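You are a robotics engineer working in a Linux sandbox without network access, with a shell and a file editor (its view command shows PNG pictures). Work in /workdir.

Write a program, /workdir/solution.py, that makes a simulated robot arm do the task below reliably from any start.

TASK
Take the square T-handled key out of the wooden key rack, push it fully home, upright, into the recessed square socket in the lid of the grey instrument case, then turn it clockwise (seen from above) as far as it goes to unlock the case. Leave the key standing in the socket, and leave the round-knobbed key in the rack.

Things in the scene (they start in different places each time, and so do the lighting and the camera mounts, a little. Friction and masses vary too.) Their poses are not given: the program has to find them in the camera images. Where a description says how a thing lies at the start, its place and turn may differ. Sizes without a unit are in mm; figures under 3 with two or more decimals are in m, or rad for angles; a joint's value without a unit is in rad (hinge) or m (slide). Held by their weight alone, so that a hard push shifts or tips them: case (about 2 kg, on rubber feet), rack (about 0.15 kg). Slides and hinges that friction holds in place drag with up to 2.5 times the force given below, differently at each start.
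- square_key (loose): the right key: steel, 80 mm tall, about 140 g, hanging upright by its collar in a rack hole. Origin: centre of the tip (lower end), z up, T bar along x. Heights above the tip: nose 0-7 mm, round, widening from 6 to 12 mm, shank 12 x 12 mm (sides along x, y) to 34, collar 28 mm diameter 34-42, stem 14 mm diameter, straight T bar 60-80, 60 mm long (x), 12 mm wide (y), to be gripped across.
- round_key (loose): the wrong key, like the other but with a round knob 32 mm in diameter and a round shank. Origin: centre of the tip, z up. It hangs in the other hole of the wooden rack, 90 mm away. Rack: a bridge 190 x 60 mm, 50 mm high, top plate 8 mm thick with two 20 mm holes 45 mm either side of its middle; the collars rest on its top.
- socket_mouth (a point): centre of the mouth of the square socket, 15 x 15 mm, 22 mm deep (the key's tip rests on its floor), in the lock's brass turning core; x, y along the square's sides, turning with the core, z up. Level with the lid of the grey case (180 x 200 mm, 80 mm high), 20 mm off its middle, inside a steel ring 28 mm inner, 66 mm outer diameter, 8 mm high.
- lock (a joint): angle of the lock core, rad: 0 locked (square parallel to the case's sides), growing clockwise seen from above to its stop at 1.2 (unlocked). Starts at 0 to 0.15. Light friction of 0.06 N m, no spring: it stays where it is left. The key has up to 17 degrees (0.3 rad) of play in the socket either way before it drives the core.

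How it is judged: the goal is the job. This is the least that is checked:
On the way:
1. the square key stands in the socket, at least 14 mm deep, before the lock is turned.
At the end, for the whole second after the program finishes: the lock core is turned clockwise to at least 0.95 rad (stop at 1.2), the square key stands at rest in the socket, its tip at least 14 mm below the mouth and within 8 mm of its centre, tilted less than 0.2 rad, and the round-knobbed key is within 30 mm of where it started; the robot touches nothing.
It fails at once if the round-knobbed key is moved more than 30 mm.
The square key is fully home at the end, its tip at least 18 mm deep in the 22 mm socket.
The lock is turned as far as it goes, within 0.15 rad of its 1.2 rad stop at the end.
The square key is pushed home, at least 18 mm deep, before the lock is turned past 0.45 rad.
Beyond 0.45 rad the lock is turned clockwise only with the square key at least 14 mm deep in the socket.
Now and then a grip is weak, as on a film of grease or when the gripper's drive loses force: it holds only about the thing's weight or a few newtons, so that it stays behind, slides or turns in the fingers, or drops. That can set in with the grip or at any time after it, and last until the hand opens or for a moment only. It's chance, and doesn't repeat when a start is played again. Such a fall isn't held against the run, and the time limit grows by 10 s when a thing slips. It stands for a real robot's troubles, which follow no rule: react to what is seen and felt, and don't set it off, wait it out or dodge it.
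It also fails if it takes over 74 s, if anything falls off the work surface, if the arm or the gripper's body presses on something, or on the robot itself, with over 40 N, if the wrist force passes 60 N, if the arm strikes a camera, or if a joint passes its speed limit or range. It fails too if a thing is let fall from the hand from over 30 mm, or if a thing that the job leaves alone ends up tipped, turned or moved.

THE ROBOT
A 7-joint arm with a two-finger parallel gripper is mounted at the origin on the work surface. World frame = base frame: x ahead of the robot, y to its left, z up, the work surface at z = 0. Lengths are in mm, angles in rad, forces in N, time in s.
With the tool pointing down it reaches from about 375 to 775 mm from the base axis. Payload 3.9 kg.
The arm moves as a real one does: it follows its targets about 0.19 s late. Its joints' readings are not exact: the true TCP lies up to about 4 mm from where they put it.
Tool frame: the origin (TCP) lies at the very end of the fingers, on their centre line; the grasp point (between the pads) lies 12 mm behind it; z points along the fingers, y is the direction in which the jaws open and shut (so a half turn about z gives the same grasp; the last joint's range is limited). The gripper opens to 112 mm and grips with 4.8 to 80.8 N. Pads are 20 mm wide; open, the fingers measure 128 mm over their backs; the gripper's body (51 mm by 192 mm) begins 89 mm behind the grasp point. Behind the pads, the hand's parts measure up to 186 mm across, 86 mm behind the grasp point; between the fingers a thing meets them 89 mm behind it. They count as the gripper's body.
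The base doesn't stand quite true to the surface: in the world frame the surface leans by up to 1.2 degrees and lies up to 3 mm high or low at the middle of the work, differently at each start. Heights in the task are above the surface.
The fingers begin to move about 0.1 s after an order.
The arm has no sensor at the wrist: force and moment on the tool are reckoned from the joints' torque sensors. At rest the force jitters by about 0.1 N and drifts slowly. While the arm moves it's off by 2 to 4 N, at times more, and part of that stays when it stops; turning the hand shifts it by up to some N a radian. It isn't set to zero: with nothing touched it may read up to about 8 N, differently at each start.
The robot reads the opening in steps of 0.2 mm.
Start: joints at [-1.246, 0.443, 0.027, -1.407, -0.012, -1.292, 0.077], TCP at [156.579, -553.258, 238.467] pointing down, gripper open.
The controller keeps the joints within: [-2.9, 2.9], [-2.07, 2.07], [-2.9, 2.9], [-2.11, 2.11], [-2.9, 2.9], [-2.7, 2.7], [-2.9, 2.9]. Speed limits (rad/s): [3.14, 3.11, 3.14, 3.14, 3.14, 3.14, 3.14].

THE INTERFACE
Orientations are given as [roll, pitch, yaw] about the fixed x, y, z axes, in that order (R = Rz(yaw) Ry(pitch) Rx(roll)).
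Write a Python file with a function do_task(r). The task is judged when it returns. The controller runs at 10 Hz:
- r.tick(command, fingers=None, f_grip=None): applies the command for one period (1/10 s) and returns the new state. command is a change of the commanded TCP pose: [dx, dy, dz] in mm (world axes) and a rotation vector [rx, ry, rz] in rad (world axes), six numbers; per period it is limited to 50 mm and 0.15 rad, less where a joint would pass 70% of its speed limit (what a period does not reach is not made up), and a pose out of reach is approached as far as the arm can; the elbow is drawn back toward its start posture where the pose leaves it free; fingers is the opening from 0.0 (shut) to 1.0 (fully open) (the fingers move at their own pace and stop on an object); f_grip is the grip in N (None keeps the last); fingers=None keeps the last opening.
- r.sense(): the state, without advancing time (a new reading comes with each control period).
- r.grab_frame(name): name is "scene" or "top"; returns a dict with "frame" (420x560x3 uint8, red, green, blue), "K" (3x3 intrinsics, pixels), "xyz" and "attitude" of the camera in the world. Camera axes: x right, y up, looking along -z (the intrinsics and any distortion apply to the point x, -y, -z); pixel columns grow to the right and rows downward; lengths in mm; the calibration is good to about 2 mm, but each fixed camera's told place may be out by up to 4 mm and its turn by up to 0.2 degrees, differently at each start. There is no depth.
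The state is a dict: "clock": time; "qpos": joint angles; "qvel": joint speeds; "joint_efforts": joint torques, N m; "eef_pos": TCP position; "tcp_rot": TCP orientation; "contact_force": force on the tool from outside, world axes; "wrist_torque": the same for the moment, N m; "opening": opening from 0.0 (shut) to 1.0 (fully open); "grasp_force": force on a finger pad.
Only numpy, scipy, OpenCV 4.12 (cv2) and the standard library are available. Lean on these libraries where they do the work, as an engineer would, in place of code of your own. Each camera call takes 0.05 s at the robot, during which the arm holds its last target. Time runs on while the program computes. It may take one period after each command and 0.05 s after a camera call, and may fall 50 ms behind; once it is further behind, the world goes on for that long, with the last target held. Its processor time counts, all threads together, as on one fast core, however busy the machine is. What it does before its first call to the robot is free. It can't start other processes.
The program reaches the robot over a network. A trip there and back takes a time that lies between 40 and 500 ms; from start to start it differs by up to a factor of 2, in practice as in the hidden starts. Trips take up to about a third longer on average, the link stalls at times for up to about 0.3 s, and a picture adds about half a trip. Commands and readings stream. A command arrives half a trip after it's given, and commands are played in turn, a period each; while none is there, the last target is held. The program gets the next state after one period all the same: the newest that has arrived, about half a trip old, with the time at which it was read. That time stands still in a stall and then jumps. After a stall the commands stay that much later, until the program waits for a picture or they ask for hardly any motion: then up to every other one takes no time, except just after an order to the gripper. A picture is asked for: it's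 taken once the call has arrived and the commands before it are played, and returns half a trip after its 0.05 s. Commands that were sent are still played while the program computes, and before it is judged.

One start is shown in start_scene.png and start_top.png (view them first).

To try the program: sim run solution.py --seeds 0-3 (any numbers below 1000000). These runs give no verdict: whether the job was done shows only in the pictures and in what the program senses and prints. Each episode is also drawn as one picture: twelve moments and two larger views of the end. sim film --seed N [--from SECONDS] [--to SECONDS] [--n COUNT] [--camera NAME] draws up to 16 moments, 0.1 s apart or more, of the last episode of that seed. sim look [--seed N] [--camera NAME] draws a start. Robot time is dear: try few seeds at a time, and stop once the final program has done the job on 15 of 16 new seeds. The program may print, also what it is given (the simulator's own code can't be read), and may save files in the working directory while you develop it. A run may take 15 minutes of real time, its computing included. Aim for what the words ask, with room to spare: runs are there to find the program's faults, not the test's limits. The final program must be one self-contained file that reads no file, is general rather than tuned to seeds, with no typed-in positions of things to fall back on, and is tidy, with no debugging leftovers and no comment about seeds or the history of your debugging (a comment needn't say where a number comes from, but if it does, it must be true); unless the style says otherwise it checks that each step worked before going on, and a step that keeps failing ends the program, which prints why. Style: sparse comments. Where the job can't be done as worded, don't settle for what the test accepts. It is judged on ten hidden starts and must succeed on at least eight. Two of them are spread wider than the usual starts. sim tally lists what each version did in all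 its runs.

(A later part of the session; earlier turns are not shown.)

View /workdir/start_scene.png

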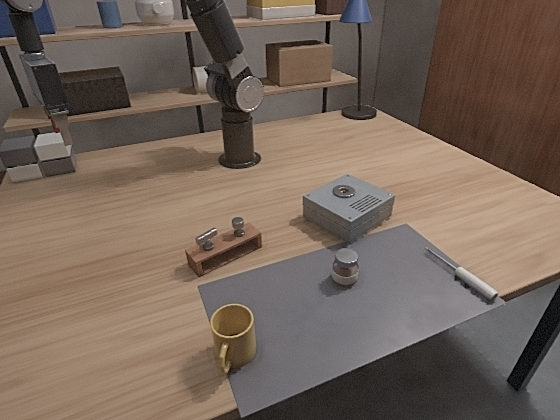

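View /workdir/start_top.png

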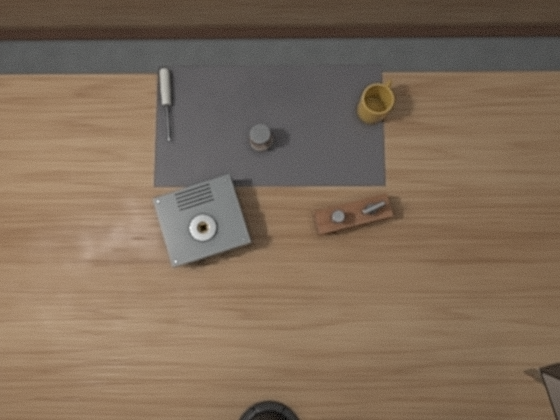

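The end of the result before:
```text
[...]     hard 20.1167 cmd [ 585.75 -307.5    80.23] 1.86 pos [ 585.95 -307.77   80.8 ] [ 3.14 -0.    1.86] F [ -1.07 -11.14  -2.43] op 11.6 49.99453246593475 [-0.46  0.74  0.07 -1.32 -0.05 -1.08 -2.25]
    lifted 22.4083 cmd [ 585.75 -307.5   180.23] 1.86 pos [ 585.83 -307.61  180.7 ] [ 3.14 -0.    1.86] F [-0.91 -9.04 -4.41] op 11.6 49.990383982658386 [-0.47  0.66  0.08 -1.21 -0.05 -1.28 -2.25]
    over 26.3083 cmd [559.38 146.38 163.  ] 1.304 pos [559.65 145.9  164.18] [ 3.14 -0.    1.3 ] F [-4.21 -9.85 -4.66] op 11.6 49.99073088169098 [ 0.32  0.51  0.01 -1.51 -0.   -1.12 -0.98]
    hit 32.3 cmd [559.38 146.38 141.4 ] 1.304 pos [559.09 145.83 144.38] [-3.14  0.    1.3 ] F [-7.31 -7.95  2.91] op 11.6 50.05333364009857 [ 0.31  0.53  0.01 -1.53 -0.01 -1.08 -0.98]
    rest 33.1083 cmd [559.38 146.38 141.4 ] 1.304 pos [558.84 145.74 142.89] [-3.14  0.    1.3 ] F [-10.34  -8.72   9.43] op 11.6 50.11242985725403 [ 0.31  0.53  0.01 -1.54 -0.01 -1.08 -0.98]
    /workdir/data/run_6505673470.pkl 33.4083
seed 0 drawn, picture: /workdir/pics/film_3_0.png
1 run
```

View /workdir/pics/film_3_0.png

```bash
cd /workdir; python3 -c "import matplotlib" ; cat > dump.py <<'E'
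import pickle,sys,numpy as np
np.set_printoptions(precision=2,suppress=True,linewidth=200,sign=' ',floatmode='fixed')
t,f=pickle.load(open(sys.argv[1],'rb')); a,b=float(sys.argv[2]),float(sys.argv[3]); st=int(sys.argv[4]) if len(sys.argv)>4 else 1
p=t[0][3]['eef_pos'].copy(); y=t[0][3]['tcp_rot'][2]
for i,(c,fi,fg,s) in enumerate(t):
    p+=c[:3]; y+=c[5]
    if a<=s['clock']<=b and i%st==0: print('%.2f'%s['clock'],p,'%.3f'%y,s['eef_pos'],'%.3f'%s['tcp_rot'][2],s['contact_force'],s['wrist_torque'],'%.1f %.1f'%(s['opening']*112,s['grasp_force']))
E
python3 dump.py data/run_6505673470.pkl 6 23; python3 dump.py data/run_6505673470.pkl 26 34
python3 - <<'E'
import pickle,cv2,numpy as np
t,f=pickle.load(open('/workdir/data/run_6505673470.pkl','rb'))
ims=[x[2]['frame'][...,::-1] for x in f[3:]]
print(len(ims))
cv2.imwrite('/workdir/o.png',np.vstack([np.hstack(ims[i*3:i*3+3]) for i in range(3)]))
E
```

View /workdir/o.png

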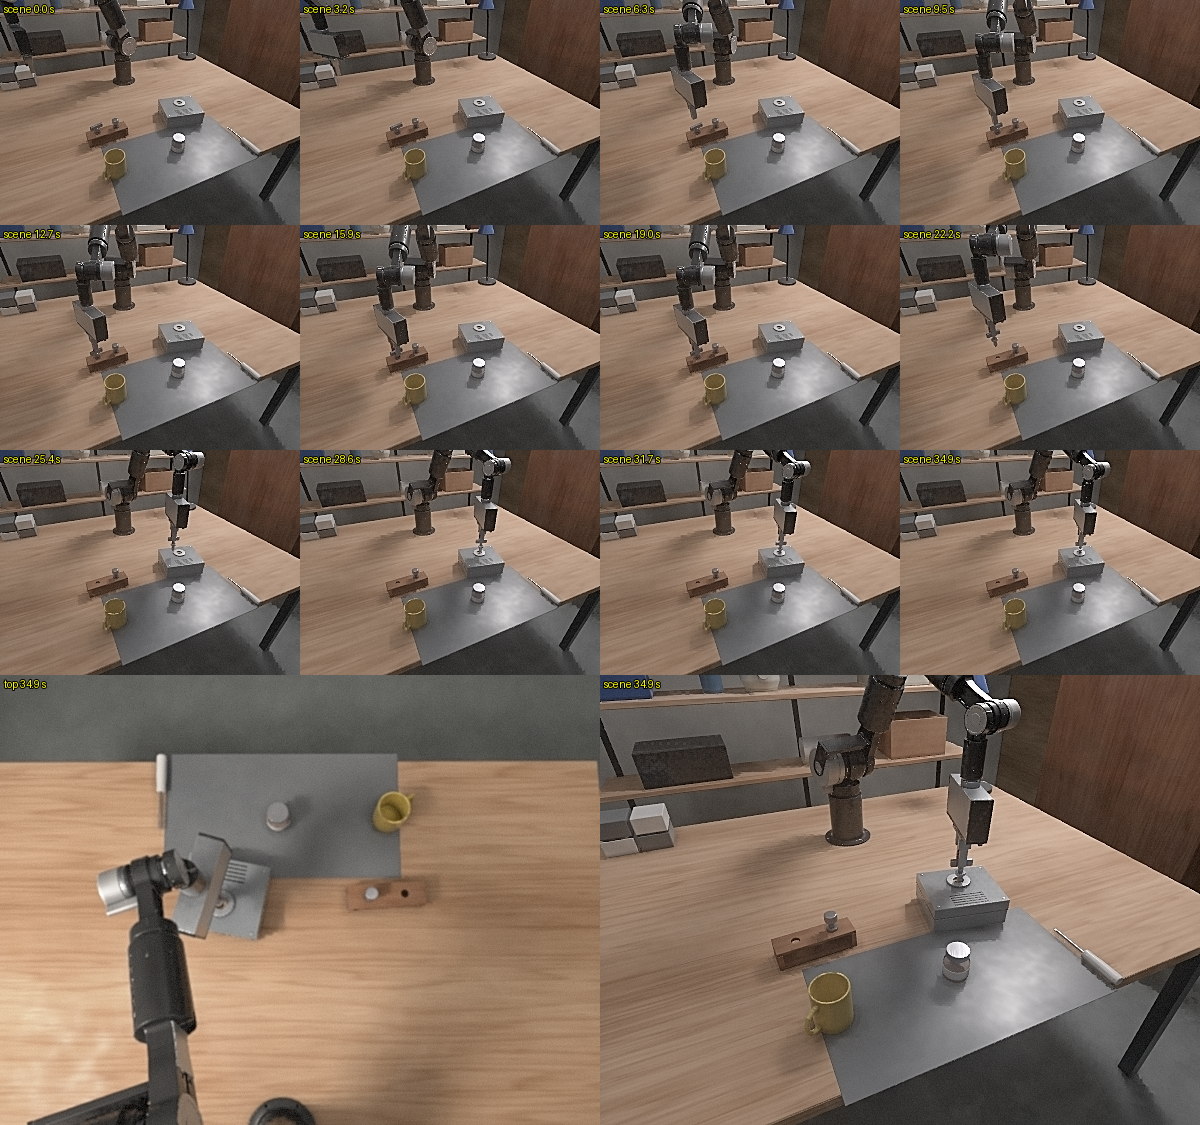

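```text
6.05 [ 585.79 -307.51  136.00] 1.860 [ 583.97 -308.02  141.22] 1.839 [-1.68 -9.52 -3.31] [-1.62  0.15  0.46] 0.5 0.0
6.14 [ 585.79 -307.51  136.00] 1.860 [ 585.01 -308.76  139.51] 1.852 [-1.02 -9.53 -4.08] [-1.61 -0.01  0.45] 0.5 0.0
6.27 [ 585.79 -307.51  136.00] 1.860 [ 585.60 -308.19  137.64] 1.858 [ -0.55 -10.31  -4.59] [-1.73 -0.12  0.49] 0.5 0.0
6.37 [ 585.79 -307.51  136.00] 1.860 [ 585.64 -308.06  137.04] 1.860 [-0.20 -9.72 -3.97] [-1.64 -0.16  0.47] 0.5 0.0
6.48 [ 585.79 -307.51  136.00] 1.860 [ 585.56 -307.95  136.83] 1.860 [-0.37 -9.75 -3.58] [-1.66 -0.11  0.47] 0.5 0.0
6.58 [ 585.79 -307.51  136.00] 1.860 [ 585.38 -307.86  136.71] 1.860 [-0.47 -9.74 -3.65] [-1.66 -0.11  0.47] 0.5 0.0
6.67 [ 585.79 -307.51  136.00] 1.860 [ 585.19 -307.81  136.68] 1.860 [-0.64 -9.46 -3.49] [-1.61 -0.07  0.47] 0.5 0.0
7.36 [ 585.79 -307.51  123.00] 1.860 [ 585.66 -307.81  136.62] 1.860 [-1.08 -9.31 -4.04] [-1.58 -0.01  0.45] 0.5 0.0
7.44 [ 585.79 -307.51  110.00] 1.860 [ 585.68 -307.90  136.65] 1.860 [-1.05 -9.45 -4.09] [-1.61 -0.03  0.46] 0.5 0.0
7.56 [ 585.79 -307.51  110.00] 1.860 [ 587.09 -308.48  135.42] 1.859 [-0.75 -8.39 -2.60] [-1.43 -0.02  0.41] 0.5 0.0
7.64 [ 585.79 -307.51  110.00] 1.860 [ 588.89 -309.58  130.32] 1.859 [ 0.52 -9.09 -2.88] [-1.52 -0.22  0.42] 0.5 0.0
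7.76 [ 585.79 -307.51  110.00] 1.860 [ 587.03 -308.78  117.93] 1.859 [-0.02 -9.25 -4.18] [-1.59 -0.16  0.45] 0.5 0.0
7.85 [ 585.79 -307.51  110.00] 1.860 [ 586.12 -308.19  112.75] 1.859 [-0.07 -9.95 -3.23] [-1.69 -0.13  0.48] 0.5 0.0
7.95 [ 585.79 -307.51  110.00] 1.860 [ 586.09 -307.98  111.29] 1.860 [-0.00 -9.96 -2.98] [-1.70 -0.13  0.49] 0.5 0.0
8.06 [ 585.79 -307.51  110.00] 1.860 [ 585.52 -307.64  110.66] 1.860 [ 0.44 -9.84 -2.68] [-1.68 -0.19  0.48] 0.5 0.0
8.15 [ 585.79 -307.51  110.00] 1.860 [ 584.83 -307.33  110.13] 1.860 [ 0.20 -9.65 -2.51] [-1.65 -0.17  0.48] 0.5 0.0
8.26 [ 585.79 -307.51  110.00] 1.860 [ 583.93 -306.85  109.33] 1.861 [ -0.75 -10.15  -2.57] [-1.74  0.02  0.51] 0.5 0.0
8.35 [ 585.79 -307.51  109.60] 1.860 [ 584.18 -307.05  109.54] 1.860 [ -0.83 -10.83  -1.91] [-1.84  0.03  0.53] 0.5 0.0
8.47 [ 585.79 -307.51  109.20] 1.860 [ 584.97 -307.46  110.08] 1.860 [ -0.80 -10.68  -2.15] [-1.82  0.03  0.52] 0.5 0.0
8.53 [ 585.79 -307.51  108.80] 1.860 [ 585.33 -307.61  110.22] 1.860 [ -0.77 -10.60  -2.29] [-1.80  0.01  0.51] 0.5 0.0
8.66 [ 585.79 -307.51  108.40] 1.860 [ 585.56 -307.73  110.14] 1.860 [ -1.01 -10.45  -2.37] [-1.78  0.06  0.52] 0.5 0.0
8.76 [ 585.79 -307.51  108.00] 1.860 [ 585.65 -307.78  109.86] 1.860 [ -0.65 -10.25  -2.50] [-1.76 -0.02  0.50] 0.5 0.0
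8.85 [ 585.79 -307.51  107.60] 1.860 [ 585.69 -307.82  109.52] 1.860 [ -0.80 -10.12  -2.34] [-1.73  0.03  0.49] 0.5 0.0
8.93 [ 585.79 -307.51  107.20] 1.860 [ 585.72 -307.83  109.26] 1.860 [ -0.79 -10.20  -2.18] [-1.73  0.02  0.50] 0.5 0.0
9.05 [ 585.79 -307.51  106.80] 1.860 [ 585.75 -307.85  108.79] 1.860 [ -1.53 -10.86  -2.54] [-1.83  0.15  0.51] 0.5 0.0
9.15 [ 585.79 -307.51  106.40] 1.860 [ 585.76 -307.86  108.40] 1.860 [ -1.48 -10.73  -2.34] [-1.82  0.14  0.52] 0.5 0.0
9.26 [ 585.79 -307.51  106.00] 1.860 [ 585.79 -307.83  108.01] 1.860 [ -1.68 -10.87  -1.76] [-1.84  0.19  0.52] 0.5 0.0
9.34 [ 585.79 -307.51  105.60] 1.860 [ 585.78 -307.87  107.70] 1.860 [ -1.08 -10.61  -1.78] [-1.81  0.10  0.52] 0.5 0.0
9.45 [ 585.79 -307.51  105.20] 1.860 [ 585.77 -307.85  107.26] 1.860 [ -1.50 -10.72  -2.24] [-1.83  0.16  0.52] 0.5 0.0
9.54 [ 585.79 -307.51  104.80] 1.860 [ 585.79 -307.85  106.89] 1.860 [ -1.09 -11.03  -2.53] [-1.88  0.06  0.53] 0.5 0.0
9.66 [ 585.79 -307.51  104.40] 1.860 [ 585.78 -307.86  106.43] 1.860 [ -1.49 -11.51  -2.28] [-1.95  0.15  0.55] 0.5 0.0
9.74 [ 585.79 -307.51  104.00] 1.860 [ 585.78 -307.85  106.09] 1.860 [ -1.47 -11.58  -2.35] [-1.98  0.10  0.57] 0.5 0.0
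9.85 [ 585.79 -307.51  103.60] 1.860 [ 585.79 -307.86  105.70] 1.860 [ -0.96 -11.69  -1.86] [-2.00  0.09  0.57] 0.5 0.0
9.96 [ 585.79 -307.51  103.20] 1.860 [ 585.81 -307.86  105.27] 1.860 [ -1.28 -12.36  -1.44] [-2.10  0.16  0.59] 0.5 0.0
10.04 [ 585.79 -307.51  102.80] 1.860 [ 585.78 -307.86  104.93] 1.860 [ -1.84 -12.05  -1.68] [-2.06  0.21  0.58] 0.5 0.0
10.14 [ 585.79 -307.51  102.40] 1.860 [ 585.76 -307.88  104.52] 1.860 [ -1.25 -11.40  -1.44] [-1.95  0.12  0.56] 0.5 0.0
10.27 [ 585.79 -307.51  102.00] 1.860 [ 585.82 -307.86  104.07] 1.860 [ -1.05 -11.93  -1.80] [-2.04  0.10  0.58] 0.5 0.0
10.36 [ 585.79 -307.51  101.60] 1.860 [ 585.78 -307.88  103.67] 1.860 [ -1.06 -12.12  -1.30] [-2.05  0.12  0.59] 0.5 0.0
10.46 [ 585.79 -307.51  101.20] 1.860 [ 585.79 -307.85  103.28] 1.860 [ -0.96 -11.40  -1.78] [-1.93  0.08  0.56] 0.5 0.0
10.56 [ 585.79 -307.51  100.80] 1.860 [ 585.79 -307.88  102.88] 1.860 [ -1.29 -11.13  -1.68] [-1.89  0.12  0.54] 0.5 0.0
10.66 [ 585.79 -307.51  100.40] 1.860 [ 585.78 -307.85  102.45] 1.860 [ -0.66 -11.55  -1.65] [-1.95  0.05  0.55] 0.5 0.0
10.77 [ 585.79 -307.51  100.00] 1.860 [ 585.77 -307.90  102.06] 1.860 [ -1.16 -11.07  -1.33] [-1.90  0.12  0.54] 0.5 0.0
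10.86 [ 585.79 -307.51   99.60] 1.860 [ 585.79 -307.85  101.67] 1.860 [ -1.16 -10.88  -0.96] [-1.85  0.16  0.53] 0.5 0.0
10.95 [ 585.79 -307.51   99.20] 1.860 [ 585.78 -307.87  101.28] 1.860 [ -1.11 -10.76  -1.61] [-1.83  0.12  0.52] 0.5 0.0
11.03 [ 585.79 -307.51   98.80] 1.860 [ 585.79 -307.86  100.96] 1.860 [ -1.05 -10.79  -1.87] [-1.83  0.08  0.52] 0.5 0.0
11.16 [ 585.79 -307.51   98.40] 1.860 [ 585.80 -307.86  100.45] 1.860 [ -1.57 -10.95  -2.36] [-1.86  0.14  0.53] 0.5 0.0
11.26 [ 585.79 -307.51   98.00] 1.860 [ 585.79 -307.88  100.07] 1.860 [ -1.92 -11.25  -2.48] [-1.90  0.20  0.55] 0.5 0.0
11.36 [ 585.79 -307.51   97.60] 1.860 [ 585.81 -307.86   99.68] 1.860 [ -2.33 -10.95  -2.92] [-1.87  0.25  0.54] 0.5 0.0
11.45 [ 585.79 -307.51   97.20] 1.860 [ 585.79 -307.87   99.32] 1.860 [ -2.08 -10.91  -2.96] [-1.86  0.20  0.53] 0.5 0.0
11.56 [ 585.79 -307.51   96.80] 1.860 [ 585.78 -307.87   98.87] 1.860 [ -2.00 -10.67  -2.89] [-1.80  0.20  0.51] 0.5 0.0
11.66 [ 585.79 -307.51   96.40] 1.860 [ 585.78 -307.88   98.46] 1.860 [ -1.98 -10.58  -2.69] [-1.80  0.21  0.51] 0.5 0.0
11.74 [ 585.79 -307.51   96.00] 1.860 [ 585.77 -307.86   98.11] 1.860 [ -1.56 -10.84  -2.85] [-1.85  0.13  0.52] 0.5 0.0
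11.86 [ 585.79 -307.51   95.60] 1.860 [ 585.78 -307.85   97.66] 1.860 [ -1.25 -10.58  -3.11] [-1.82  0.06  0.52] 0.5 0.0
11.96 [ 585.79 -307.51   95.20] 1.860 [ 585.80 -307.88   97.38] 1.860 [ -0.88 -10.15  -0.64] [-1.68  0.02  0.52] 0.5 1.3
12.05 [ 585.79 -307.51   94.80] 1.860 [ 585.84 -307.92   97.32] 1.860 [-1.57 -9.90  1.11] [-1.61  0.14  0.52] 0.5 2.2
12.16 [ 585.79 -307.51   94.40] 1.860 [ 585.88 -307.92   97.29] 1.860 [-1.96 -9.20  4.18] [-1.46  0.27  0.52] 0.5 3.7
12.25 [ 585.79 -307.51   94.40] 1.860 [ 585.90 -307.94   97.25] 1.860 [-2.36 -8.80  6.12] [-1.35  0.38  0.51] 0.5 4.7
12.34 [ 585.79 -307.51   94.40] 1.860 [ 585.96 -307.99   97.28] 1.860 [-2.87 -8.36  8.17] [-1.24  0.50  0.50] 0.5 5.6
12.46 [ 585.79 -307.51   94.40] 1.860 [ 585.97 -308.03   97.25] 1.860 [-3.43 -7.96  9.96] [-1.16  0.61  0.51] 0.5 6.6
12.54 [ 585.79 -307.51   94.40] 1.860 [ 585.97 -308.01   97.21] 1.860 [-3.31 -7.95 10.46] [-1.13  0.61  0.51] 0.5 6.8
12.65 [ 585.79 -307.51   94.40] 1.860 [ 586.00 -308.03   97.24] 1.860 [-3.29 -7.79 10.75] [-1.11  0.62  0.50] 0.5 6.9
12.76 [ 585.79 -307.51   94.40] 1.860 [ 585.99 -308.04   97.24] 1.860 [-3.33 -7.78 10.87] [-1.10  0.62  0.50] 0.5 6.9
12.86 [ 585.79 -307.51   94.40] 1.860 [ 586.00 -308.02   97.22] 1.860 [-3.34 -7.77 10.75] [-1.10  0.62  0.50] 0.5 7.0
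12.96 [ 585.79 -307.51   94.40] 1.860 [ 586.02 -308.01   97.23] 1.860 [-3.27 -7.79 10.87] [-1.11  0.63  0.51] 0.5 7.0
13.32 [ 585.79 -307.51   98.82] 1.860 [ 586.03 -308.01   97.23] 1.860 [-3.34 -7.91 10.97] [-1.11  0.65  0.51] 0.5 7.0
13.43 [ 585.79 -307.51  103.23] 1.860 [ 586.02 -308.04   97.23] 1.860 [-3.51 -7.81 10.97] [-1.10  0.66  0.51] 0.5 7.0
13.53 [ 585.79 -307.51  103.23] 1.860 [ 586.23 -308.10   97.36] 1.860 [-3.57 -8.02  6.25] [-1.20  0.67  0.49] 0.5 4.7
13.62 [ 585.79 -307.51  103.23] 1.860 [ 586.94 -308.35   97.77] 1.860 [ -1.66 -10.69  -1.47] [-1.77  0.19  0.54] 0.5 1.0
13.73 [ 585.79 -307.51  103.23] 1.860 [ 586.80 -308.18   98.81] 1.860 [  0.15 -11.14  -3.78] [-1.91 -0.20  0.54] 3.1 0.0
13.83 [ 585.79 -307.51  103.23] 1.860 [ 585.97 -307.83   99.40] 1.860 [ -0.35 -10.96  -3.71] [-1.86 -0.15  0.54] 14.0 0.0
13.93 [ 585.79 -307.51  103.23] 1.860 [ 585.48 -307.65   99.69] 1.860 [ -0.87 -10.38  -3.24] [-1.79 -0.03  0.52] 26.3 0.0
14.05 [ 585.79 -307.51  103.23] 1.860 [ 585.43 -307.65  100.84] 1.860 [-1.00 -9.55 -3.40] [-1.63 -0.02  0.47] 35.0 0.0
14.14 [ 585.79 -307.51  103.23] 1.860 [ 585.65 -307.79  102.16] 1.860 [-1.24 -9.49 -3.48] [-1.62  0.05  0.47] 35.8 0.0
14.22 [ 585.79 -307.51  103.23] 1.860 [ 585.75 -307.84  102.96] 1.860 [-1.60 -9.63 -2.94] [-1.65  0.13  0.48] 36.0 0.0
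14.30 [ 585.79 -307.51   91.73] 1.860 [ 585.80 -307.88  103.39] 1.860 [-1.70 -9.89 -3.07] [-1.69  0.14  0.49] 36.0 0.0
14.44 [ 585.79 -307.51   80.23] 1.860 [ 585.78 -307.86  103.68] 1.860 [ -1.50 -10.24  -3.14] [-1.74  0.11  0.50] 36.0 0.0
14.54 [ 585.79 -307.51   80.23] 1.860 [ 585.72 -307.90  103.73] 1.860 [ -1.93 -10.29  -3.15] [-1.75  0.17  0.51] 36.0 0.0
14.64 [ 585.79 -307.51   80.23] 1.860 [ 588.63 -309.44  102.30] 1.859 [ -0.68 -11.22  -2.91] [-1.88 -0.04  0.52] 36.0 0.0
14.74 [ 585.79 -307.51   80.23] 1.860 [ 588.04 -309.19   93.36] 1.860 [ -1.18 -10.52  -3.74] [-1.79  0.04  0.50] 36.0 0.0
14.83 [ 585.79 -307.51   80.23] 1.860 [ 586.64 -308.47   86.54] 1.860 [ -0.86 -11.26  -3.06] [-1.90 -0.00  0.53] 36.0 0.0
14.93 [ 585.79 -307.51   80.23] 1.860 [ 586.27 -308.02   83.21] 1.860 [ -0.25 -10.73  -3.42] [-1.82 -0.09  0.52] 36.0 0.0
15.03 [ 585.79 -307.51   80.23] 1.860 [ 586.17 -308.02   82.12] 1.860 [ -0.78 -10.67  -2.96] [-1.81  0.00  0.51] 36.0 0.0
15.14 [ 585.79 -307.51   80.23] 1.860 [ 586.05 -308.00   81.59] 1.860 [ -1.56 -10.73  -2.68] [-1.84  0.13  0.53] 36.0 0.0
15.25 [ 585.79 -307.51   80.23] 1.860 [ 585.98 -307.94   81.31] 1.860 [ -1.30 -10.97  -2.32] [-1.88  0.11  0.53] 36.0 0.0
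15.34 [ 585.79 -307.51   80.23] 1.860 [ 585.86 -307.90   81.06] 1.860 [ -1.32 -11.13  -2.56] [-1.90  0.10  0.55] 36.0 0.0
15.43 [ 585.79 -307.51   80.23] 1.860 [ 585.83 -307.87   80.97] 1.860 [ -1.24 -11.29  -2.59] [-1.92  0.10  0.55] 36.0 0.0
15.82 [ 585.79 -307.51   80.23] 1.860 [ 585.61 -307.80   80.77] 1.860 [ -1.02 -11.19  -2.81] [-1.90  0.04  0.55] 36.0 0.0
15.92 [ 585.79 -307.51   80.23] 1.860 [ 585.61 -307.78   80.72] 1.860 [ -1.13 -11.13  -2.89] [-1.88  0.05  0.54] 36.0 0.0
16.00 [ 585.79 -307.51   80.23] 1.860 [ 585.61 -307.76   80.70] 1.860 [ -1.00 -11.02  -2.83] [-1.87  0.05  0.54] 36.0 0.0
16.12 [ 585.79 -307.51   80.23] 1.860 [ 585.56 -307.77   80.68] 1.860 [ -1.13 -10.95  -2.89] [-1.86  0.05  0.54] 35.3 0.0
16.21 [ 585.79 -307.51   80.23] 1.860 [ 585.52 -307.75   80.67] 1.860 [ -1.18 -11.02  -2.96] [-1.87  0.05  0.54] 34.3 0.0
16.32 [ 585.79 -307.51   80.23] 1.860 [ 585.47 -307.72   80.62] 1.860 [ -1.37 -10.92  -2.68] [-1.86  0.09  0.53] 33.4 0.0
16.40 [ 585.79 -307.51   80.23] 1.860 [ 585.42 -307.72   80.59] 1.860 [ -1.47 -11.06  -2.75] [-1.88  0.11  0.53] 32.7 0.0
16.50 [ 585.79 -307.51   80.23] 1.860 [ 585.39 -307.68   80.55] 1.860 [ -1.11 -10.85  -2.89] [-1.86  0.05  0.53] 31.7 0.0
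16.61 [ 585.79 -307.51   80.23] 1.860 [ 585.34 -307.70   80.54] 1.860 [ -1.03 -10.76  -2.95] [-1.84  0.04  0.53] 30.8 0.0
16.72 [ 585.79 -307.51   80.23] 1.860 [ 585.32 -307.63   80.52] 1.860 [ -1.30 -10.61  -2.93] [-1.83  0.08  0.52] 29.6 0.0
16.80 [ 585.79 -307.51   80.23] 1.860 [ 585.29 -307.60   80.48] 1.860 [ -1.16 -10.75  -3.05] [-1.83  0.04  0.52] 28.9 0.0
16.91 [ 585.79 -307.51   80.23] 1.860 [ 585.24 -307.62   80.47] 1.860 [ -0.98 -10.91  -2.99] [-1.87  0.04  0.53] 27.7 0.0
17.02 [ 585.79 -307.51   80.23] 1.860 [ 585.17 -307.59   80.40] 1.860 [ -1.03 -10.95  -3.06] [-1.88  0.04  0.53] 26.5 0.0
17.11 [ 585.79 -307.51   80.23] 1.860 [ 585.16 -307.56   80.39] 1.860 [ -1.06 -10.86  -2.78] [-1.86  0.04  0.53] 25.6 0.0
17.21 [ 585.79 -307.51   80.23] 1.860 [ 585.12 -307.54   80.34] 1.860 [ -1.02 -10.83  -3.00] [-1.85  0.04  0.52] 24.6 0.0
17.27 [ 585.79 -307.51   80.23] 1.860 [ 585.10 -307.55   80.34] 1.860 [ -1.00 -10.94  -2.98] [-1.87  0.03  0.54] 24.2 0.0
17.42 [ 585.79 -307.51   80.23] 1.860 [ 585.16 -307.59   80.38] 1.860 [ -1.15 -11.29  -3.21] [-1.93  0.05  0.55] 22.5 0.0
17.50 [ 585.79 -307.51   80.23] 1.860 [ 585.58 -307.76   80.68] 1.860 [ -1.70 -12.37  -3.55] [-2.10  0.11  0.60] 21.8 0.0
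17.61 [ 585.79 -307.51   80.23] 1.860 [ 585.71 -307.82   80.77] 1.860 [ -2.05 -12.05  -4.14] [-2.07  0.13  0.59] 20.6 0.0
17.73 [ 585.79 -307.51   80.23] 1.860 [ 585.76 -307.87   80.81] 1.860 [ -2.15 -12.02  -4.29] [-2.06  0.14  0.59] 19.4 0.0
17.81 [ 585.79 -307.51   80.23] 1.860 [ 585.79 -307.85   80.82] 1.860 [ -2.17 -11.92  -4.23] [-2.05  0.17  0.58] 18.7 0.0
17.93 [ 585.79 -307.51   80.23] 1.860 [ 585.80 -307.87   80.81] 1.860 [ -2.14 -11.92  -4.26] [-2.04  0.16  0.58] 17.5 0.0
18.02 [ 585.79 -307.51   80.23] 1.860 [ 585.83 -307.87   80.83] 1.860 [ -2.14 -11.94  -4.19] [-2.03  0.14  0.58] 16.6 0.0
18.12 [ 585.79 -307.51   80.23] 1.860 [ 585.85 -307.88   80.87] 1.860 [ -1.91 -11.86  -4.07] [-2.03  0.14  0.57] 15.6 0.0
18.20 [ 585.79 -307.51   80.23] 1.860 [ 585.84 -307.89   80.86] 1.860 [ -2.00 -11.88  -4.20] [-2.03  0.14  0.59] 14.9 0.0
18.32 [ 585.79 -307.51   80.23] 1.860 [ 585.80 -307.93   80.85] 1.860 [ -2.81 -12.29  -3.75] [-2.08  0.31  0.60] 13.7 0.3
18.38 [ 585.79 -307.51   80.23] 1.860 [ 585.76 -307.97   80.88] 1.860 [ -2.94 -12.16  -3.53] [-2.07  0.34  0.59] 13.3 0.4
18.52 [ 585.79 -307.51   80.23] 1.860 [ 585.70 -308.09   80.85] 1.860 [ -1.62 -12.52  -4.57] [-2.15  0.13  0.60] 11.8 10.0
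18.62 [ 585.79 -307.51   80.23] 1.860 [ 585.70 -308.00   80.85] 1.860 [ -2.12 -12.69  -4.89] [-2.18  0.17  0.60] 11.8 10.0
18.73 [ 585.79 -307.51   80.23] 1.860 [ 585.81 -307.76   80.82] 1.860 [ -2.51 -12.85  -4.36] [-2.26  0.25  0.61] 11.8 10.0
18.80 [ 585.79 -307.51   80.23] 1.860 [ 585.84 -307.73   80.85] 1.860 [ -2.52 -12.97  -4.45] [-2.27  0.25  0.60] 11.8 10.0
18.92 [ 585.79 -307.51   80.23] 1.860 [ 585.84 -307.74   80.86] 1.860 [ -2.05 -13.01  -4.39] [-2.28  0.16  0.62] 11.8 10.0
19.00 [ 585.79 -307.51   80.23] 1.860 [ 585.75 -307.78   80.85] 1.860 [ -1.82 -12.82  -5.24] [-2.15  0.09  0.62] 11.8 10.0
19.11 [ 585.79 -307.51   80.23] 1.860 [ 585.76 -307.71   80.85] 1.860 [ -1.59 -12.86  -4.83] [-2.21  0.09  0.61] 11.8 10.0
19.22 [ 585.79 -307.51   80.23] 1.860 [ 586.06 -307.82   81.08] 1.859 [ -1.65 -11.87  -5.43] [-2.03  0.10  0.58] 11.8 10.0
19.32 [ 585.79 -307.51   80.23] 1.860 [ 586.06 -307.81   80.97] 1.860 [ -1.65 -12.16  -5.42] [-2.08  0.10  0.58] 11.8 10.0
19.41 [ 585.79 -307.51   80.23] 1.860 [ 585.98 -307.80   80.79] 1.860 [ -2.60 -11.41  -0.66] [-1.89  0.23  0.60] 11.8 10.0
19.52 [ 585.79 -307.51   80.23] 1.860 [ 586.01 -307.79   80.79] 1.860 [ -2.14 -11.50  -1.19] [-1.92  0.13  0.59] 11.6 50.0
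19.62 [ 585.79 -307.51   80.23] 1.860 [ 585.99 -307.80   80.80] 1.860 [ -1.84 -11.36  -1.44] [-1.88  0.08  0.59] 11.6 50.0
19.71 [ 585.79 -307.51   80.23] 1.860 [ 585.97 -307.79   80.77] 1.860 [ -1.81 -11.25  -1.56] [-1.86  0.06  0.59] 11.6 50.0
19.82 [ 585.79 -307.51   80.23] 1.860 [ 586.00 -307.80   80.82] 1.860 [ -1.62 -11.28  -1.86] [-1.85  0.01  0.59] 11.6 50.0
19.89 [ 585.79 -307.51   80.23] 1.860 [ 585.97 -307.83   80.80] 1.860 [ -1.46 -11.10  -2.06] [-1.82 -0.02  0.59] 11.6 50.0
20.00 [ 585.79 -307.51   80.23] 1.860 [ 585.96 -307.83   80.81] 1.860 [ -1.37 -11.18  -2.28] [-1.83 -0.04  0.59] 11.6 50.0
20.12 [ 585.79 -307.51   80.23] 1.860 [ 585.95 -307.77   80.80] 1.860 [ -1.07 -11.14  -2.43] [-1.86 -0.15  0.58] 11.6 50.0
20.21 [ 585.79 -307.51   81.51] 1.860 [ 585.97 -307.80   80.81] 1.860 [ -0.86 -11.10  -2.62] [-1.87 -0.17  0.57] 11.6 50.0
20.32 [ 585.79 -307.51   85.09] 1.860 [ 585.95 -307.80   80.79] 1.860 [ -0.69 -11.12  -2.56] [-1.84 -0.21  0.58] 11.6 50.0
20.39 [ 585.79 -307.51   90.63] 1.860 [ 585.97 -307.78   80.81] 1.860 [ -0.85 -10.95  -2.99] [-1.80 -0.19  0.58] 11.6 50.0
20.48 [ 585.79 -307.51   97.77] 1.860 [ 586.02 -308.04   80.92] 1.859 [ -1.14 -11.69  -6.06] [-1.99 -0.01  0.57] 11.6 50.0
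20.61 [ 585.79 -307.51  106.16] 1.860 [ 585.36 -307.95   81.95] 1.860 [ -0.72 -10.97  -5.87] [-1.87 -0.08  0.54] 11.6 50.0
20.71 [ 585.79 -307.51  115.43] 1.860 [ 584.42 -307.68   84.27] 1.860 [ -0.50 -10.01  -7.05] [-1.72 -0.15  0.51] 11.6 50.0
20.82 [ 585.79 -307.51  125.24] 1.860 [ 584.48 -308.07   91.96] 1.859 [ -2.09 -10.69  -4.42] [-1.82  0.23  0.54] 11.6 50.0
20.91 [ 585.79 -307.51  135.22] 1.860 [ 584.88 -308.53  100.77] 1.859 [ -2.33 -10.44  -6.95] [-1.77  0.13  0.51] 11.6 50.0
21.00 [ 585.79 -307.51  145.03] 1.860 [ 585.03 -308.89  110.02] 1.859 [-1.39 -9.87 -4.31] [-1.66  0.07  0.47] 11.6 50.0
21.10 [ 585.79 -307.51  154.31] 1.860 [ 585.17 -308.71  120.02] 1.859 [ -1.27 -10.24  -4.79] [-1.74  0.04  0.49] 11.6 50.0
21.22 [ 585.79 -307.51  162.69] 1.860 [ 586.10 -307.33  131.58] 1.861 [-0.65 -9.81 -3.24] [-1.65  0.06  0.48] 11.6 50.0
21.28 [ 585.79 -307.51  169.83] 1.860 [ 586.55 -306.60  138.11] 1.862 [-1.32 -8.29 -4.60] [-1.44  0.07  0.41] 11.6 50.0
21.39 [ 585.79 -307.51  175.37] 1.860 [ 586.96 -305.90  148.38] 1.863 [ -0.95 -10.38  -3.65] [-1.78  0.06  0.52] 11.6 50.0
21.52 [ 585.79 -307.51  178.96] 1.860 [ 586.66 -306.46  159.27] 1.862 [-0.74 -9.19 -6.39] [-1.55 -0.12  0.44] 11.6 50.0
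21.60 [ 585.79 -307.51  180.23] 1.860 [ 586.40 -306.94  165.61] 1.861 [ -0.20 -10.40  -6.13] [-1.76 -0.18  0.49] 11.6 50.0
21.71 [ 585.79 -307.51  180.23] 1.860 [ 586.18 -307.32  172.39] 1.860 [-1.24 -9.71 -6.00] [-1.65 -0.02  0.47] 11.6 50.0
21.82 [ 585.79 -307.51  180.23] 1.860 [ 586.15 -307.37  177.11] 1.860 [ 0.23 -8.74 -4.75] [-1.49 -0.20  0.42] 11.6 50.0
21.91 [ 585.79 -307.51  180.23] 1.860 [ 586.06 -307.41  179.26] 1.860 [ -0.58 -10.04  -4.10] [-1.70 -0.04  0.49] 11.6 50.0
22.02 [ 585.79 -307.51  180.23] 1.860 [ 585.96 -307.34  180.20] 1.860 [-1.02 -9.62 -4.58] [-1.63  0.04  0.47] 11.6 50.0
22.11 [ 585.79 -307.51  180.23] 1.860 [ 585.92 -307.29  180.40] 1.860 [-1.17 -9.61 -4.57] [-1.64  0.06  0.46] 11.6 50.0
22.15 [ 585.79 -307.51  180.23] 1.860 [ 585.90 -307.29  180.44] 1.860 [-1.22 -9.50 -4.60] [-1.63  0.04  0.46] 11.6 50.0
22.15 [ 585.79 -307.51  180.23] 1.860 [ 585.90 -307.29  180.44] 1.860 [-1.22 -9.50 -4.60] [-1.63  0.04  0.46] 11.6 50.0
22.41 [ 585.79 -307.51  180.23] 1.860 [ 585.83 -307.61  180.70] 1.860 [-0.91 -9.04 -4.41] [-1.54  0.04  0.44] 11.6 50.0
26.02 [ 559.41  146.37  163.00] 1.304 [ 560.78  144.50  169.54] 1.302 [-3.75 -8.14 -2.99] [-1.40  0.60  0.41] 11.6 50.0
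26.12 [ 559.41  146.37  163.00] 1.304 [ 559.88  145.16  165.78] 1.303 [-3.81 -9.08 -3.60] [-1.58  0.57  0.47] 11.6 50.0
26.22 [ 559.41  146.37  163.00] 1.304 [ 559.73  145.65  164.50] 1.303 [-4.28 -9.69 -4.45] [-1.72  0.62  0.51] 11.6 50.0
26.31 [ 559.41  146.37  163.00] 1.304 [ 559.65  145.90  164.18] 1.303 [-4.21 -9.85 -4.66] [-1.75  0.61  0.52] 11.6 50.0
26.92 [ 559.41  146.37  162.60] 1.304 [ 559.30  146.38  163.66] 1.304 [ -4.87 -10.51  -4.74] [-1.87  0.70  0.56] 11.6 50.0
26.92 [ 559.41  146.37  162.20] 1.304 [ 559.30  146.38  163.66] 1.304 [ -4.87 -10.51  -4.74] [-1.87  0.70  0.56] 11.6 50.0
27.21 [ 559.41  146.37  161.80] 1.304 [ 559.27  146.38  163.63] 1.304 [ -4.93 -10.42  -4.82] [-1.85  0.69  0.56] 11.6 50.0
27.27 [ 559.41  146.37  161.40] 1.304 [ 559.30  146.37  163.66] 1.304 [ -4.81 -10.36  -4.71] [-1.87  0.68  0.55] 11.6 50.0
27.39 [ 559.41  146.37  161.00] 1.304 [ 559.44  146.10  163.61] 1.304 [ -4.62 -10.33  -5.18] [-1.86  0.64  0.54] 11.6 50.0
27.50 [ 559.41  146.37  160.60] 1.304 [ 559.44  146.13  163.43] 1.304 [ -4.67 -10.13  -4.68] [-1.81  0.66  0.53] 11.6 50.0
27.61 [ 559.41  146.37  160.20] 1.304 [ 559.36  146.10  162.67] 1.304 [-4.91 -9.75 -4.68] [-1.73  0.70  0.52] 11.6 50.0
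27.70 [ 559.41  146.37  159.80] 1.304 [ 559.29  146.08  162.14] 1.304 [-4.95 -9.72 -4.99] [-1.72  0.72  0.52] 11.6 50.0
27.81 [ 559.41  146.37  159.40] 1.304 [ 559.23  146.53  161.75] 1.305 [ -5.53 -10.16  -4.71] [-1.82  0.83  0.56] 11.6 50.0
27.88 [ 559.41  146.37  159.00] 1.304 [ 559.21  146.69  161.49] 1.305 [-5.67 -9.34 -4.86] [-1.68  0.84  0.54] 11.6 50.0
27.99 [ 559.41  146.37  158.60] 1.304 [ 559.32  146.41  161.15] 1.305 [-6.03 -9.88 -4.70] [-1.75  0.91  0.56] 11.6 50.0
28.12 [ 559.41  146.37  158.20] 1.304 [ 559.32  146.46  160.70] 1.305 [-5.91 -9.55 -4.40] [-1.70  0.88  0.54] 11.6 50.0
28.21 [ 559.41  146.37  157.80] 1.304 [ 559.29  146.44  160.33] 1.305 [-5.78 -9.37 -4.90] [-1.69  0.87  0.53] 11.6 50.0
28.27 [ 559.41  146.37  157.40] 1.304 [ 559.31  146.42  160.11] 1.305 [-5.89 -9.50 -4.87] [-1.70  0.88  0.55] 11.6 50.0
28.40 [ 559.41  146.37  157.00] 1.304 [ 559.30  146.45  159.58] 1.305 [-5.16 -9.35 -4.37] [-1.66  0.76  0.51] 11.6 50.0
28.42 [ 559.41  146.37  156.60] 1.304 [ 559.31  146.42  159.53] 1.305 [-5.36 -9.32 -4.39] [-1.68  0.77  0.52] 11.6 50.0
28.42 [ 559.41  146.37  156.20] 1.304 [ 559.31  146.42  159.53] 1.305 [-5.36 -9.32 -4.39] [-1.68  0.77  0.52] 11.6 50.0
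28.70 [ 559.41  146.37  155.80] 1.304 [ 559.28  146.45  158.40] 1.305 [-4.25 -8.93 -4.67] [-1.59  0.60  0.48] 11.6 50.0
28.81 [ 559.41  146.37  155.40] 1.304 [ 559.20  146.69  157.93] 1.305 [-4.48 -8.01 -4.73] [-1.46  0.64  0.44] 11.6 50.0
28.89 [ 559.41  146.37  155.00] 1.304 [ 559.18  146.99  157.69] 1.306 [-4.71 -8.56 -4.73] [-1.53  0.70  0.48] 11.6 50.0
29.01 [ 559.41  146.37  154.60] 1.304 [ 559.19  146.98  157.29] 1.306 [-4.67 -8.60 -4.47] [-1.55  0.70  0.47] 11.6 50.0
29.12 [ 559.41  146.37  154.20] 1.304 [ 559.18  146.97  156.86] 1.306 [-4.71 -9.05 -4.52] [-1.61  0.70  0.49] 11.6 50.0
29.22 [ 559.41  146.37  153.80] 1.304 [ 559.17  147.01  156.48] 1.306 [-4.75 -9.09 -4.90] [-1.64  0.70  0.49] 11.6 50.0
29.31 [ 559.41  146.37  153.40] 1.304 [ 559.16  146.99  156.12] 1.306 [-4.54 -9.10 -4.75] [-1.65  0.64  0.49] 11.6 50.0
29.41 [ 559.41  146.37  153.00] 1.304 [ 559.27  146.53  155.72] 1.305 [-4.49 -9.28 -5.17] [-1.66  0.61  0.49] 11.6 50.0
29.51 [ 559.41  146.37  152.60] 1.304 [ 559.35  146.20  155.31] 1.304 [-4.61 -9.22 -5.18] [-1.66  0.63  0.50] 11.6 50.0
29.60 [ 559.41  146.37  152.20] 1.304 [ 559.37  146.12  154.94] 1.304 [-5.03 -9.05 -5.36] [-1.64  0.71  0.50] 11.6 50.0
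29.68 [ 559.41  146.37  151.80] 1.304 [ 559.40  146.07  154.67] 1.304 [-4.59 -8.98 -5.58] [-1.63  0.62  0.49] 11.6 50.0
29.79 [ 559.41  146.37  151.40] 1.304 [ 559.38  146.10  154.19] 1.304 [-4.61 -8.24 -5.42] [-1.50  0.62  0.45] 11.6 50.0
29.88 [ 559.41  146.37  151.00] 1.304 [ 559.39  146.02  153.83] 1.304 [-4.77 -7.94 -5.25] [-1.45  0.66  0.45] 11.6 50.0
30.01 [ 559.41  146.37  150.60] 1.304 [ 559.48  145.85  153.36] 1.304 [-4.54 -8.15 -5.09] [-1.47  0.64  0.45] 11.6 50.0
30.11 [ 559.41  146.37  150.20] 1.304 [ 559.46  145.87  152.95] 1.304 [-4.52 -8.76 -5.07] [-1.56  0.64  0.47] 11.6 50.0
30.15 [ 559.41  146.37  149.80] 1.304 [ 559.46  145.82  152.78] 1.304 [-4.36 -8.38 -4.66] [-1.49  0.61  0.45] 11.6 50.0
30.15 [ 559.41  146.37  149.40] 1.304 [ 559.46  145.82  152.78] 1.304 [-4.36 -8.38 -4.66] [-1.49  0.61  0.45] 11.6 50.0
30.42 [ 559.41  146.37  149.00] 1.304 [ 559.47  145.86  151.72] 1.304 [-3.64 -8.44 -4.91] [-1.52  0.50  0.44] 11.6 50.0
30.51 [ 559.41  146.37  148.60] 1.304 [ 559.46  145.86  151.36] 1.304 [-3.54 -8.41 -4.89] [-1.52  0.47  0.44] 11.6 50.0
30.62 [ 559.41  146.37  148.20] 1.304 [ 559.48  145.81  150.92] 1.304 [-3.29 -8.55 -4.42] [-1.54  0.43  0.43] 11.6 50.0
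30.72 [ 559.41  146.37  147.80] 1.304 [ 559.47  145.82  150.52] 1.304 [-3.61 -8.34 -4.22] [-1.50  0.50  0.43] 11.6 50.0
30.77 [ 559.41  146.37  147.40] 1.304 [ 559.45  145.85  150.30] 1.304 [-3.82 -8.48 -4.08] [-1.49  0.54  0.44] 11.6 50.0
30.90 [ 559.41  146.37  147.00] 1.304 [ 559.45  145.85  149.79] 1.304 [-3.67 -8.64 -3.48] [-1.51  0.55  0.45] 11.6 50.0
30.99 [ 559.41  146.37  146.60] 1.304 [ 559.46  145.88  149.42] 1.304 [-3.77 -8.87 -3.60] [-1.56  0.57  0.46] 11.6 50.0
31.10 [ 559.41  146.37  146.20] 1.304 [ 559.46  145.87  148.99] 1.304 [-3.95 -8.75 -3.45] [-1.54  0.59  0.47] 11.6 50.0
31.21 [ 559.41  146.37  145.80] 1.304 [ 559.44  145.86  148.57] 1.304 [-3.64 -8.87 -3.70] [-1.55  0.53  0.46] 11.6 50.0
31.27 [ 559.41  146.37  145.40] 1.304 [ 559.42  145.90  148.30] 1.304 [-3.21 -8.87 -3.92] [-1.57  0.46  0.44] 11.6 50.0
31.38 [ 559.41  146.37  145.00] 1.304 [ 559.38  145.83  147.88] 1.304 [-3.55 -8.65 -3.54] [-1.54  0.55  0.45] 11.6 50.0
31.49 [ 559.41  146.37  144.60] 1.304 [ 559.33  145.86  147.46] 1.304 [-3.92 -8.82 -3.11] [-1.55  0.64  0.46] 11.6 50.0
31.60 [ 559.41  146.37  144.20] 1.304 [ 559.28  145.83  147.03] 1.304 [-4.57 -8.72 -2.69] [-1.50  0.79  0.46] 11.6 50.0
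31.71 [ 559.41  146.37  143.80] 1.304 [ 559.27  145.86  146.63] 1.304 [-4.82 -8.48 -2.02] [-1.45  0.87  0.47] 11.6 50.0
31.81 [ 559.41  146.37  143.40] 1.304 [ 559.23  145.80  146.25] 1.304 [-5.47 -8.51 -1.04] [-1.47  1.04  0.48] 11.6 50.0
31.82 [ 559.41  146.37  143.00] 1.304 [ 559.21  145.83  146.20] 1.304 [-5.32 -8.51 -1.02] [-1.43  1.04  0.46] 11.6 50.0
32.01 [ 559.41  146.37  142.60] 1.304 [ 559.17  145.86  145.47] 1.304 [-5.74 -8.04  0.01] [-1.32  1.18  0.45] 11.6 50.0
32.11 [ 559.41  146.37  142.20] 1.304 [ 559.11  145.82  145.06] 1.304 [-6.15 -8.05  0.71] [-1.32  1.32  0.45] 11.6 50.0
32.21 [ 559.41  146.37  141.80] 1.304 [ 559.10  145.87  144.70] 1.304 [-7.04 -8.06  1.77] [-1.29  1.54  0.47] 11.6 50.0
32.30 [ 559.41  146.37  141.40] 1.304 [ 559.09  145.83  144.38] 1.304 [-7.31 -7.95  2.91] [-1.28  1.65  0.46] 11.6 50.1
32.41 [ 559.41  146.37  141.40] 1.304 [ 559.05  145.84  144.00] 1.304 [-8.01 -7.31  4.28] [-1.19  1.79  0.44] 11.6 50.1
32.49 [ 559.41  146.37  141.40] 1.304 [ 559.01  145.80  143.75] 1.304 [-8.64 -7.67  4.44] [-1.24  1.94  0.46] 11.6 50.1
32.61 [ 559.41  146.37  141.40] 1.304 [ 558.93  145.80  143.41] 1.304 [-8.95 -8.65  5.63] [-1.41  2.02  0.50] 11.6 50.1
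32.71 [ 559.41  146.37  141.40] 1.304 [ 558.88  145.78  143.13] 1.304 [-9.33 -8.51  6.80] [-1.40  2.13  0.49] 11.6 50.1
32.81 [ 559.41  146.37  141.40] 1.304 [ 558.84  145.76  142.93] 1.304 [-9.81 -8.61  8.52] [-1.41  2.26  0.51] 11.6 50.1
32.89 [ 559.41  146.37  141.40] 1.304 [ 558.85  145.73  142.91] 1.304 [-10.17  -8.71   9.01] [-1.41  2.32  0.51] 11.6 50.1
33.01 [ 559.41  146.37  141.40] 1.304 [ 558.86  145.77  142.90] 1.304 [-10.33  -8.75   9.23] [-1.43  2.35  0.51] 11.6 50.1
33.11 [ 559.41  146.37  141.40] 1.304 [ 558.84  145.74  142.89] 1.304 [-10.34  -8.72   9.43] [-1.42  2.35  0.51] 11.6 50.1
9
Traceback (most recent call last):
  File "<string>", line 1, in <module>
    import matplotlib
ModuleNotFoundError: No module named 'matplotlib'
```

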